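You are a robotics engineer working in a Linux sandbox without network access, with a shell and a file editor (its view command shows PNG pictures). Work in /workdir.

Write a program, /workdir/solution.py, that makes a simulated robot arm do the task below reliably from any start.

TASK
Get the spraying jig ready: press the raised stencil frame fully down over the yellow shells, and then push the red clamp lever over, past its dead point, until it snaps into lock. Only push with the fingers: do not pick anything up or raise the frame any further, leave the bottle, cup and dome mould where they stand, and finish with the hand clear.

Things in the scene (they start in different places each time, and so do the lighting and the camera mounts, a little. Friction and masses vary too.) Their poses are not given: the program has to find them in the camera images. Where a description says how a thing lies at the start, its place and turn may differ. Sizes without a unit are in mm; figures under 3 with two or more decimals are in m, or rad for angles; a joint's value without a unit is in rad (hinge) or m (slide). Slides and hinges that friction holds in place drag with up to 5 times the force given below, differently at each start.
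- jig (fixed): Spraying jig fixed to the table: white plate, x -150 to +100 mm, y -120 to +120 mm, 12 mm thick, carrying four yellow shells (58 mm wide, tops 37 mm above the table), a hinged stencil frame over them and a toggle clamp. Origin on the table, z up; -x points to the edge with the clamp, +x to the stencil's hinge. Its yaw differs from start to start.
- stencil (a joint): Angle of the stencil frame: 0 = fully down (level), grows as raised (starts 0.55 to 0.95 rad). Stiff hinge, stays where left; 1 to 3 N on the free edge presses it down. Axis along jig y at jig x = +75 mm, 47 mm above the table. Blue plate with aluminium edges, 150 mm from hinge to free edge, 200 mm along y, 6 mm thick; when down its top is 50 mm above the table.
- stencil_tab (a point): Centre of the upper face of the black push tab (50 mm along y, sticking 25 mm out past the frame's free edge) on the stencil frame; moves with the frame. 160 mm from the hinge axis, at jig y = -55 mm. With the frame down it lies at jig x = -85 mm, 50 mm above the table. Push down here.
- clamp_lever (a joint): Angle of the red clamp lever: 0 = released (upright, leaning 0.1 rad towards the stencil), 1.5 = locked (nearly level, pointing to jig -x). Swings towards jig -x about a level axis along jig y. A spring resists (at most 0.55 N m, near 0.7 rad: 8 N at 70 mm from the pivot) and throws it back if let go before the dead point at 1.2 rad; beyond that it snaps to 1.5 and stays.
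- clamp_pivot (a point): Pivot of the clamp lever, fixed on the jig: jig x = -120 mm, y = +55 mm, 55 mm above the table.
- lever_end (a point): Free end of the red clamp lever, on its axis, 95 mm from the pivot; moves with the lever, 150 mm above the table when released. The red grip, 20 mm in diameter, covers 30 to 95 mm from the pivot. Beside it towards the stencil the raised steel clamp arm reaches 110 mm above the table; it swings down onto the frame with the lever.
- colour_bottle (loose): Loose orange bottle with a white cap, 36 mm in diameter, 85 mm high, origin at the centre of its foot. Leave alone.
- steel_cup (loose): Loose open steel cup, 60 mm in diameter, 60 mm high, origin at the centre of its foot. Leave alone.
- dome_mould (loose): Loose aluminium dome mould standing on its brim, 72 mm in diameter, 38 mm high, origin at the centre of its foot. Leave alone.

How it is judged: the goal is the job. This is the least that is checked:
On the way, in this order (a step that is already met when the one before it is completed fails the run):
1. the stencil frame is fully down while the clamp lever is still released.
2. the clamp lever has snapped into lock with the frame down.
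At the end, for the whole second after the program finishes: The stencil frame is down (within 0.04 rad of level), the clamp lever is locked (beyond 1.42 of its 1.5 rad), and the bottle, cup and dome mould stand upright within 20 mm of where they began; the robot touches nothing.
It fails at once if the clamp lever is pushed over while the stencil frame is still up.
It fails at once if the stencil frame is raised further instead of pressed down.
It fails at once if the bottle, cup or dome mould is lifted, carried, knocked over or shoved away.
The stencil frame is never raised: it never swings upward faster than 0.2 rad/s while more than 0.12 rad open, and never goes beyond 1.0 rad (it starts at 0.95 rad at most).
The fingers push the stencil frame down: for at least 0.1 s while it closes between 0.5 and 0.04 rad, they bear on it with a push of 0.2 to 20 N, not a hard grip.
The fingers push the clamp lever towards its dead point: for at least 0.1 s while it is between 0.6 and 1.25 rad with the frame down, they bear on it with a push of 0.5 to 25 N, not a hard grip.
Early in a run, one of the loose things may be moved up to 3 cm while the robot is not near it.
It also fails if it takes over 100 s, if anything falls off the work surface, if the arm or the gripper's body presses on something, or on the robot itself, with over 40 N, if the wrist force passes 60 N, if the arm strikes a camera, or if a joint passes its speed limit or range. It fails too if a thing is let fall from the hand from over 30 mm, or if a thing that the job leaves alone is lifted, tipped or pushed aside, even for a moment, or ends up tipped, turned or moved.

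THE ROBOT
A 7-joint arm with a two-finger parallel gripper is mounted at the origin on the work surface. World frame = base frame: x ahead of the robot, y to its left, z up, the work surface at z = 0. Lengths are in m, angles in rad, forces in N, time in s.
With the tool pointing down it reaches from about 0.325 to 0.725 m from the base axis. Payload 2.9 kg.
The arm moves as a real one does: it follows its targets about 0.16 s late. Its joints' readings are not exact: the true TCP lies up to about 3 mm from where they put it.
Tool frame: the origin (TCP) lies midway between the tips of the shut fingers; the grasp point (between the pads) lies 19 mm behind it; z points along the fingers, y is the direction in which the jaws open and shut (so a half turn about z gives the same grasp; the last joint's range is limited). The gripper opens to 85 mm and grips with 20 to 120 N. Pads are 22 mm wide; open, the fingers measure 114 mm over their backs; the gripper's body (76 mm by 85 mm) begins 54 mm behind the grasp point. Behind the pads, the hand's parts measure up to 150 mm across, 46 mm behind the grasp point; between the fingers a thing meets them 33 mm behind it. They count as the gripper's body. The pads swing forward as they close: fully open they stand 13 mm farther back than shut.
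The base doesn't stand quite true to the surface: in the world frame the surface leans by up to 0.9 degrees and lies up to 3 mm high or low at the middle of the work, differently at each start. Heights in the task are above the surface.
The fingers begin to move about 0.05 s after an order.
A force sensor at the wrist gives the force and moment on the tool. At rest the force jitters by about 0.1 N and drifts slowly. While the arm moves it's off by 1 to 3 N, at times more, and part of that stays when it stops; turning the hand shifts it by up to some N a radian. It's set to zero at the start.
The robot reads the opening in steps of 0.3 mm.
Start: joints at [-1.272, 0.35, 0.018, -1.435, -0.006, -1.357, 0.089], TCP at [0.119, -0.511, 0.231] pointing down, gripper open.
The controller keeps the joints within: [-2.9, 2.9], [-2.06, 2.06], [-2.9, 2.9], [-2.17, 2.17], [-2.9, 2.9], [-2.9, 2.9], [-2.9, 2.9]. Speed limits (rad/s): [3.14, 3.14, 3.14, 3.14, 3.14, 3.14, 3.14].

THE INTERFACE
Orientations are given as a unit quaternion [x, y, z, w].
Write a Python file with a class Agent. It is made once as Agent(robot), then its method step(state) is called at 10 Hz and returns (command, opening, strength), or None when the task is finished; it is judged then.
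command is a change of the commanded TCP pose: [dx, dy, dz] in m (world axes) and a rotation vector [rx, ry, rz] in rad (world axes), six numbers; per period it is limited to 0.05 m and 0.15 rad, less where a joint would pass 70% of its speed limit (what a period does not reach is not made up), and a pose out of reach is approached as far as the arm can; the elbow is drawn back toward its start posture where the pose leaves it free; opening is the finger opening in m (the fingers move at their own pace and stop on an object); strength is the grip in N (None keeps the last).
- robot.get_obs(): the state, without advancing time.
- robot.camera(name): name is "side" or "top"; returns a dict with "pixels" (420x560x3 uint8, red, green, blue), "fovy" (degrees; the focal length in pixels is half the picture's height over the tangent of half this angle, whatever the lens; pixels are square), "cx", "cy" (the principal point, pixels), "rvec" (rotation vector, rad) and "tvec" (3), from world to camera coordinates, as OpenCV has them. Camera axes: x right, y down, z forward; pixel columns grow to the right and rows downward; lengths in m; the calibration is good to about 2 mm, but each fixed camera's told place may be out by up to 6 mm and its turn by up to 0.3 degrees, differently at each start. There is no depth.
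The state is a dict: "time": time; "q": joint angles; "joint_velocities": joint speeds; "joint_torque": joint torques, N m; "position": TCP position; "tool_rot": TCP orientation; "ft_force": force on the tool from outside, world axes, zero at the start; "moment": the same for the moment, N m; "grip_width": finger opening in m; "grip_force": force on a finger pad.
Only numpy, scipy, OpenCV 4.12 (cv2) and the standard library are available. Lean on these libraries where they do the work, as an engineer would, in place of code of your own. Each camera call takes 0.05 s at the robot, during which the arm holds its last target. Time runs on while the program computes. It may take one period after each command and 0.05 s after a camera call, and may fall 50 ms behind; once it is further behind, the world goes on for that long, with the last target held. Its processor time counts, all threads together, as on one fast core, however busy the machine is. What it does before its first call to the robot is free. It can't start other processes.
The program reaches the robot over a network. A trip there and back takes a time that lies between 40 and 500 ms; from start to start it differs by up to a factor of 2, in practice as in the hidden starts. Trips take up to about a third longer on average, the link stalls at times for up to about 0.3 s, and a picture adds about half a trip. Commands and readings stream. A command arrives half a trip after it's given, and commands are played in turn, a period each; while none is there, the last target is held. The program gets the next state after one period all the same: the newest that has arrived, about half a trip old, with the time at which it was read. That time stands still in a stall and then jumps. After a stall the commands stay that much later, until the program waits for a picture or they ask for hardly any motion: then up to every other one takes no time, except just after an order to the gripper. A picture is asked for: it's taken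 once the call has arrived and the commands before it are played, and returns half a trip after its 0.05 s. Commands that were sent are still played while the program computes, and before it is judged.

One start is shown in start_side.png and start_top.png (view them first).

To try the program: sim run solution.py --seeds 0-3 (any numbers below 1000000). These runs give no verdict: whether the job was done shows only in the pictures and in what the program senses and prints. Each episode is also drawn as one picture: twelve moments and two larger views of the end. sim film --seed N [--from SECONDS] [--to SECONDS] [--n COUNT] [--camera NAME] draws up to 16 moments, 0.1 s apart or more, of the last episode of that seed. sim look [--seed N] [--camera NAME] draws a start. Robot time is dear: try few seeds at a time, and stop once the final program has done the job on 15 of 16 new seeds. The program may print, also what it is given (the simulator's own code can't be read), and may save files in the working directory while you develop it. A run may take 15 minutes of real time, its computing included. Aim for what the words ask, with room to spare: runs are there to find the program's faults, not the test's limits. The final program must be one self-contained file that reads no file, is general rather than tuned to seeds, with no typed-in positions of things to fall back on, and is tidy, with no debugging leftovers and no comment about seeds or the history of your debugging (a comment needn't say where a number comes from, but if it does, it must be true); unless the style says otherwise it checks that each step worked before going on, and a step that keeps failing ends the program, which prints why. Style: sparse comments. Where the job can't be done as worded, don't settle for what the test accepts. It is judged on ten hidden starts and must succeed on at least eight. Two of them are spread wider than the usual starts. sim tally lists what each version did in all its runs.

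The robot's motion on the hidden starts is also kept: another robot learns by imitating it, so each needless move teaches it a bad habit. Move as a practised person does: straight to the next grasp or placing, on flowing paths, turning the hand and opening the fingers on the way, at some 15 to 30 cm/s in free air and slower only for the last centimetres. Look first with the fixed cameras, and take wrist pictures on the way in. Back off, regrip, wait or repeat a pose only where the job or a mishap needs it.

View /workdir/start_side.png

View /workdir/start_top.png

```bash
cd /workdir; ls -la; sim --help; sim run --help; sim look --help; sim film --help; nproc; python3 -V
```

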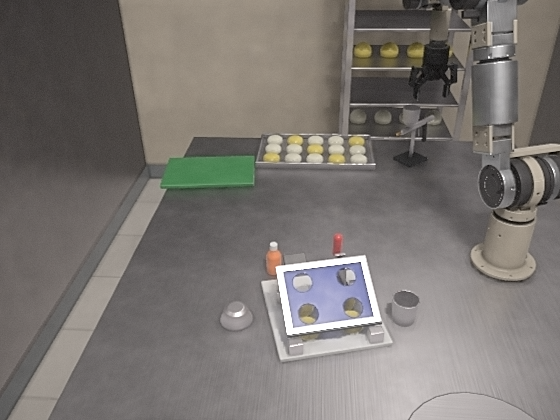

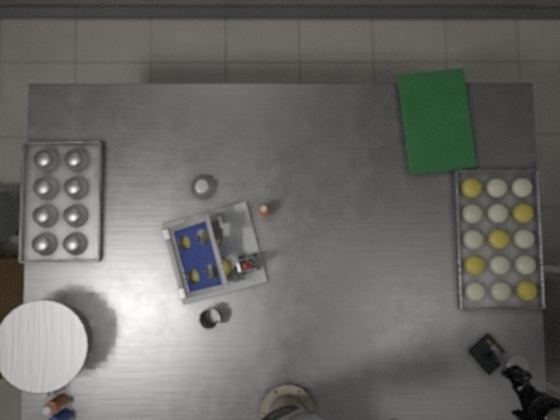

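```text
total 588
drwxr-xr-x  3 agent agent   4096 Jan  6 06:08 .
drwxr-xr-x 23 root  root    4096 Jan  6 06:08 ..
drwxr-xr-x  2 agent agent   4096 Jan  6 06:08 pics
-rw-r--r--  1 agent agent 307704 Jan  1  1970 start_side.png
-rw-r--r--  1 agent agent 277150 Jan  1  1970 start_top.png
usage: sim [-h] {run,look,film,tally} ...

positional arguments:
  {run,look,film,tally}

options:
  -h, --help            show this help message and exit
usage: sim run [-h] [--seeds SEEDS] [--film] program

positional arguments:
  program

options:
  -h, --help     show this help message and exit
  --seeds SEEDS
  --film
usage: sim look [-h] [--seed SEED] [--camera CAMERA]

options:
  -h, --help       show this help message and exit
  --seed SEED
  --camera CAMERA
usage: sim film [-h] [--seed SEED] [--from START] [--to STOP] [--n N]
                [--camera CAMERA]

options:
  -h, --help       show this help message and exit
  --seed SEED
  --from START
  --to STOP
  --n N
  --camera CAMERA
4
Python 3.13.15
```

```bash
cd /workdir; for s in 0 1 2; do sim look --seed $s; done; ls -la pics; sim tally; python3 -c "import cv2,scipy;print(cv2.__version__,scipy.__version__)"; pip list 2>/dev/null
```

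```text
picture: /workdir/pics/look_1.png
picture: /workdir/pics/look_2.png
picture: /workdir/pics/look_3.png
total 920
drwxr-xr-x 2 agent agent   4096 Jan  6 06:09 .
drwxr-xr-x 3 agent agent   4096 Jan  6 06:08 ..
-rw-r--r-- 1 agent agent 307293 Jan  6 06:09 look_1.png
-rw-r--r-- 1 agent agent 313134 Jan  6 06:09 look_2.png
-rw-r--r-- 1 agent agent 304839 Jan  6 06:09 look_3.png
no runs yet
4.12.0 1.16.1
```

```bash
cd /workdir; mkdir -p looks; for s in $(seq 0 23); do for c in side top; do f=$(sim look --seed $s --camera $c | awk '{print $2}'); mv $f looks/${c}_$s.png; done; done
python3 -c "
import cv2,numpy as np
for c in ['side','top']:
  for k in range(2):
    ims=[cv2.imread(f'looks/{c}_{s}.png') for s in range(k*12,k*12+12)]
    print(ims[0].shape)
    cv2.imwrite(f'm_{c}{k}.png',np.vstack([np.hstack(ims[i*3:i*3+3]) for i in range(4)]))
"
```

View /workdir/m_side0.png

View /workdir/m_top0.png

```text
(420, 560, 3)
(420, 560, 3)
(420, 560, 3)
(420, 560, 3)
```

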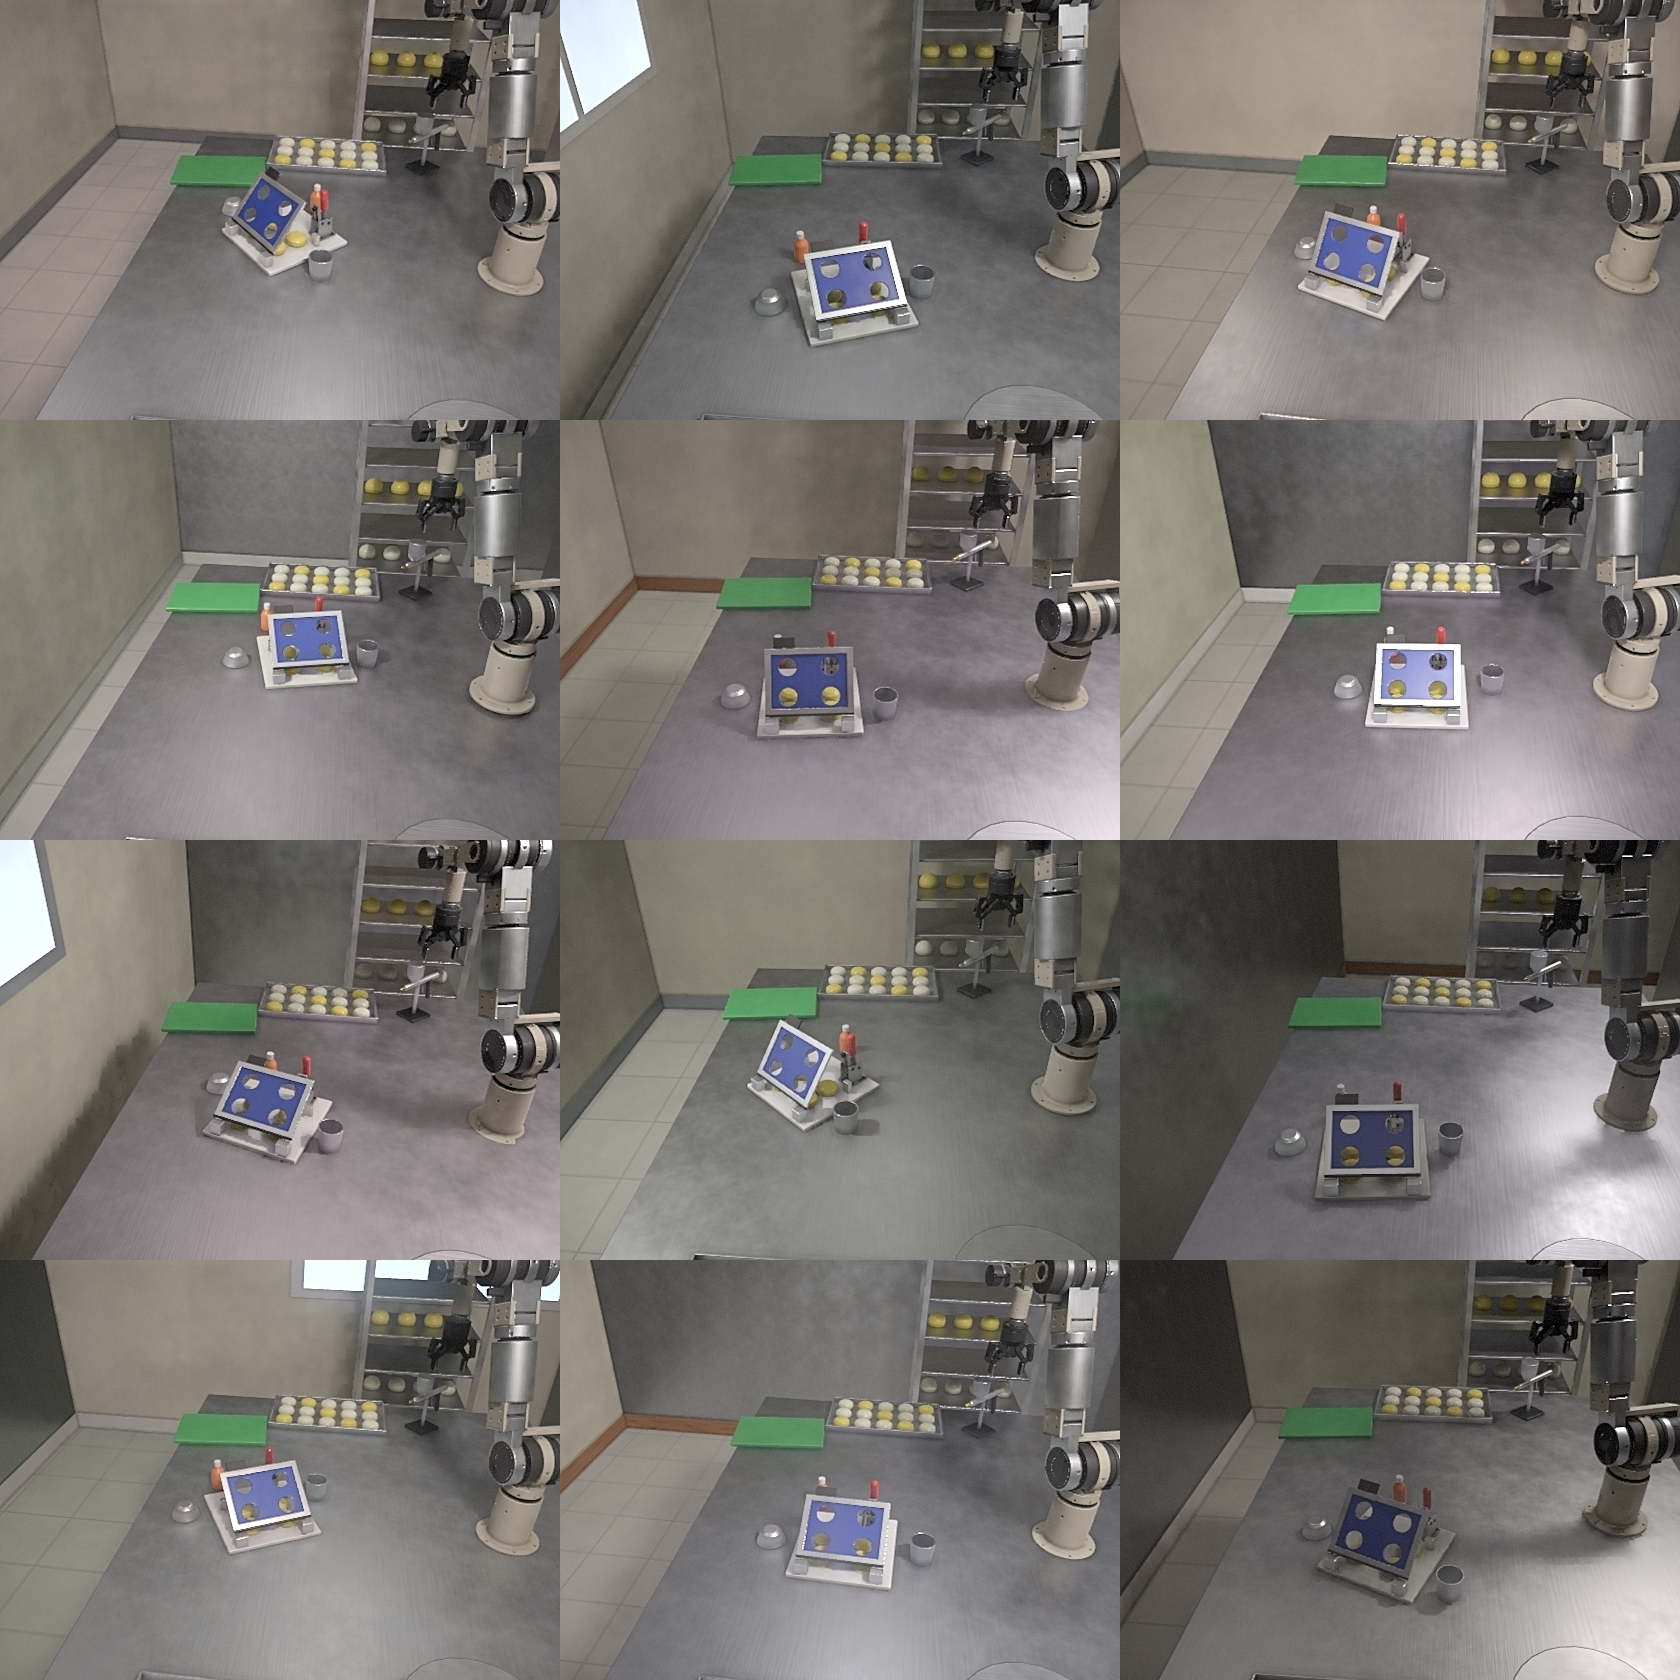

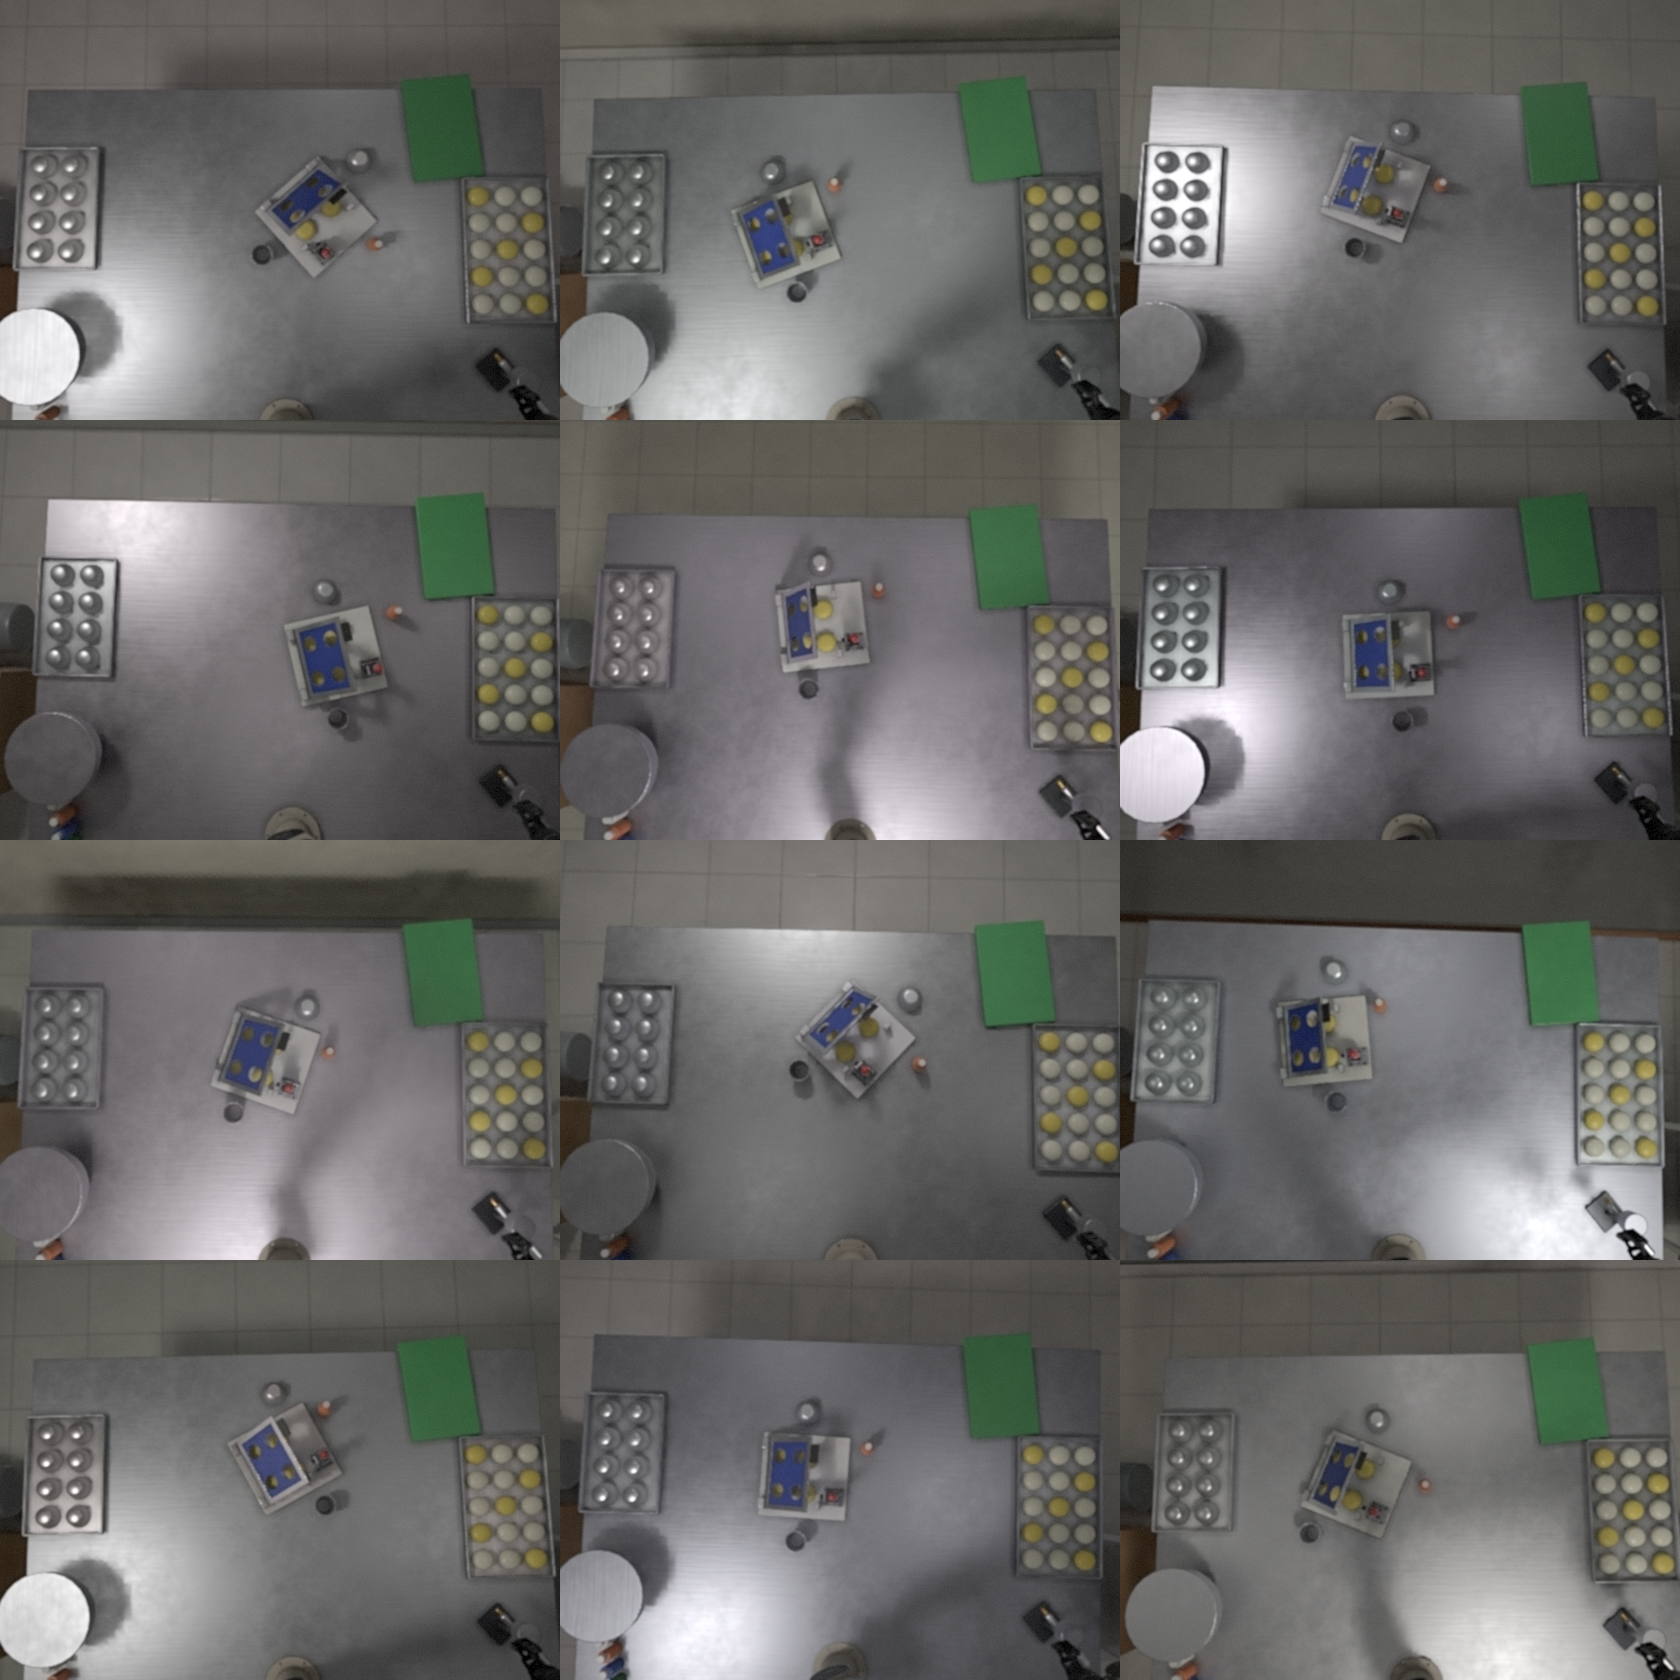

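```bash
cd /workdir; mkdir -p data; cat > capture.py <<'E'
import pickle,glob,numpy as np
class Agent:
    def __init__(s,robot): s.r=robot
    def step(s,st):
        d={c:s.r.camera(c) for c in('side','top')}
        d['st']=st
        print(st); print({c:{k:v for k,v in d[c].items() if k!='pixels'} for c in('side','top')}); print(s.r.get_obs()['time'])
        import os,time
        pickle.dump(d,open('/workdir/data/cap_%d.pkl'%time.time_ns(),'wb'))
        return None
E
time sim run capture.py --seeds 0-0; ls data pics
```

```text
seed 0: ran (2.83 s)
  peaks (forces smoothed over 0.04 s; joint_speed as a share of its limit): {'wrist_N': 0.02, 'joint_speed': 0.0}
  printed:
    {'time': 0.0, 'q': array([-1.27227975,  0.34980889,  0.02234435, -1.44123983, -0.00616291,
           -1.35600635,  0.0906559 ]), 'joint_velocities': array([-1.01445263e-03, -1.41592390e-03, -7.35165400e-04,  7.04606181e-05,
           -6.20336649e-04,  9.65567812e-04,  2.80065602e-04]), 'joint_torque': array([-4.51918683e-01, -3.47354819e+01, -1.13378043e+00,  1.22723401e+01,
           -2.09320672e+00,  7.43648466e-03,  1.50254123e-02]), 'position': array([ 0.11999039, -0.50911699,  0.22856653]), 'tool_rot': array([ 0.783642  , -0.62120635, -0.00179883, -0.0021596 ]), 'ft_force': array([0., 0., 0.]), 'moment': array([-0.00348258, -0.00225266, -0.00523835]), 'grip_force': 0.0, 'grip_width': 0.085536}
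    {'side': {'fovy': 43.678304959617876, 'cx': 277.832899481428, 'cy': 215.26517392032093, 'rvec': array([ 0.17636697, -2.70829523,  1.49372437]), 'tvec': array([0.57230399, 0.14825654, 1.30242693])}, 'top': {'fovy': 50.52849394102572, 'cx': 285.064840269898, 'cy': 213.25135720150868, 'rvec': array([ 2.16523089, -2.18180278,  0.08935407]), 'tvec': array([0.00629623, 0.58613403, 1.21651246])}}
    1.3
1 run
data:
cap_1799215885111192011.pkl

pics:
look_1.png
look_2.png
look_3.png

real	0m10.960s
user	0m0.028s
sys	0m0.009s
```

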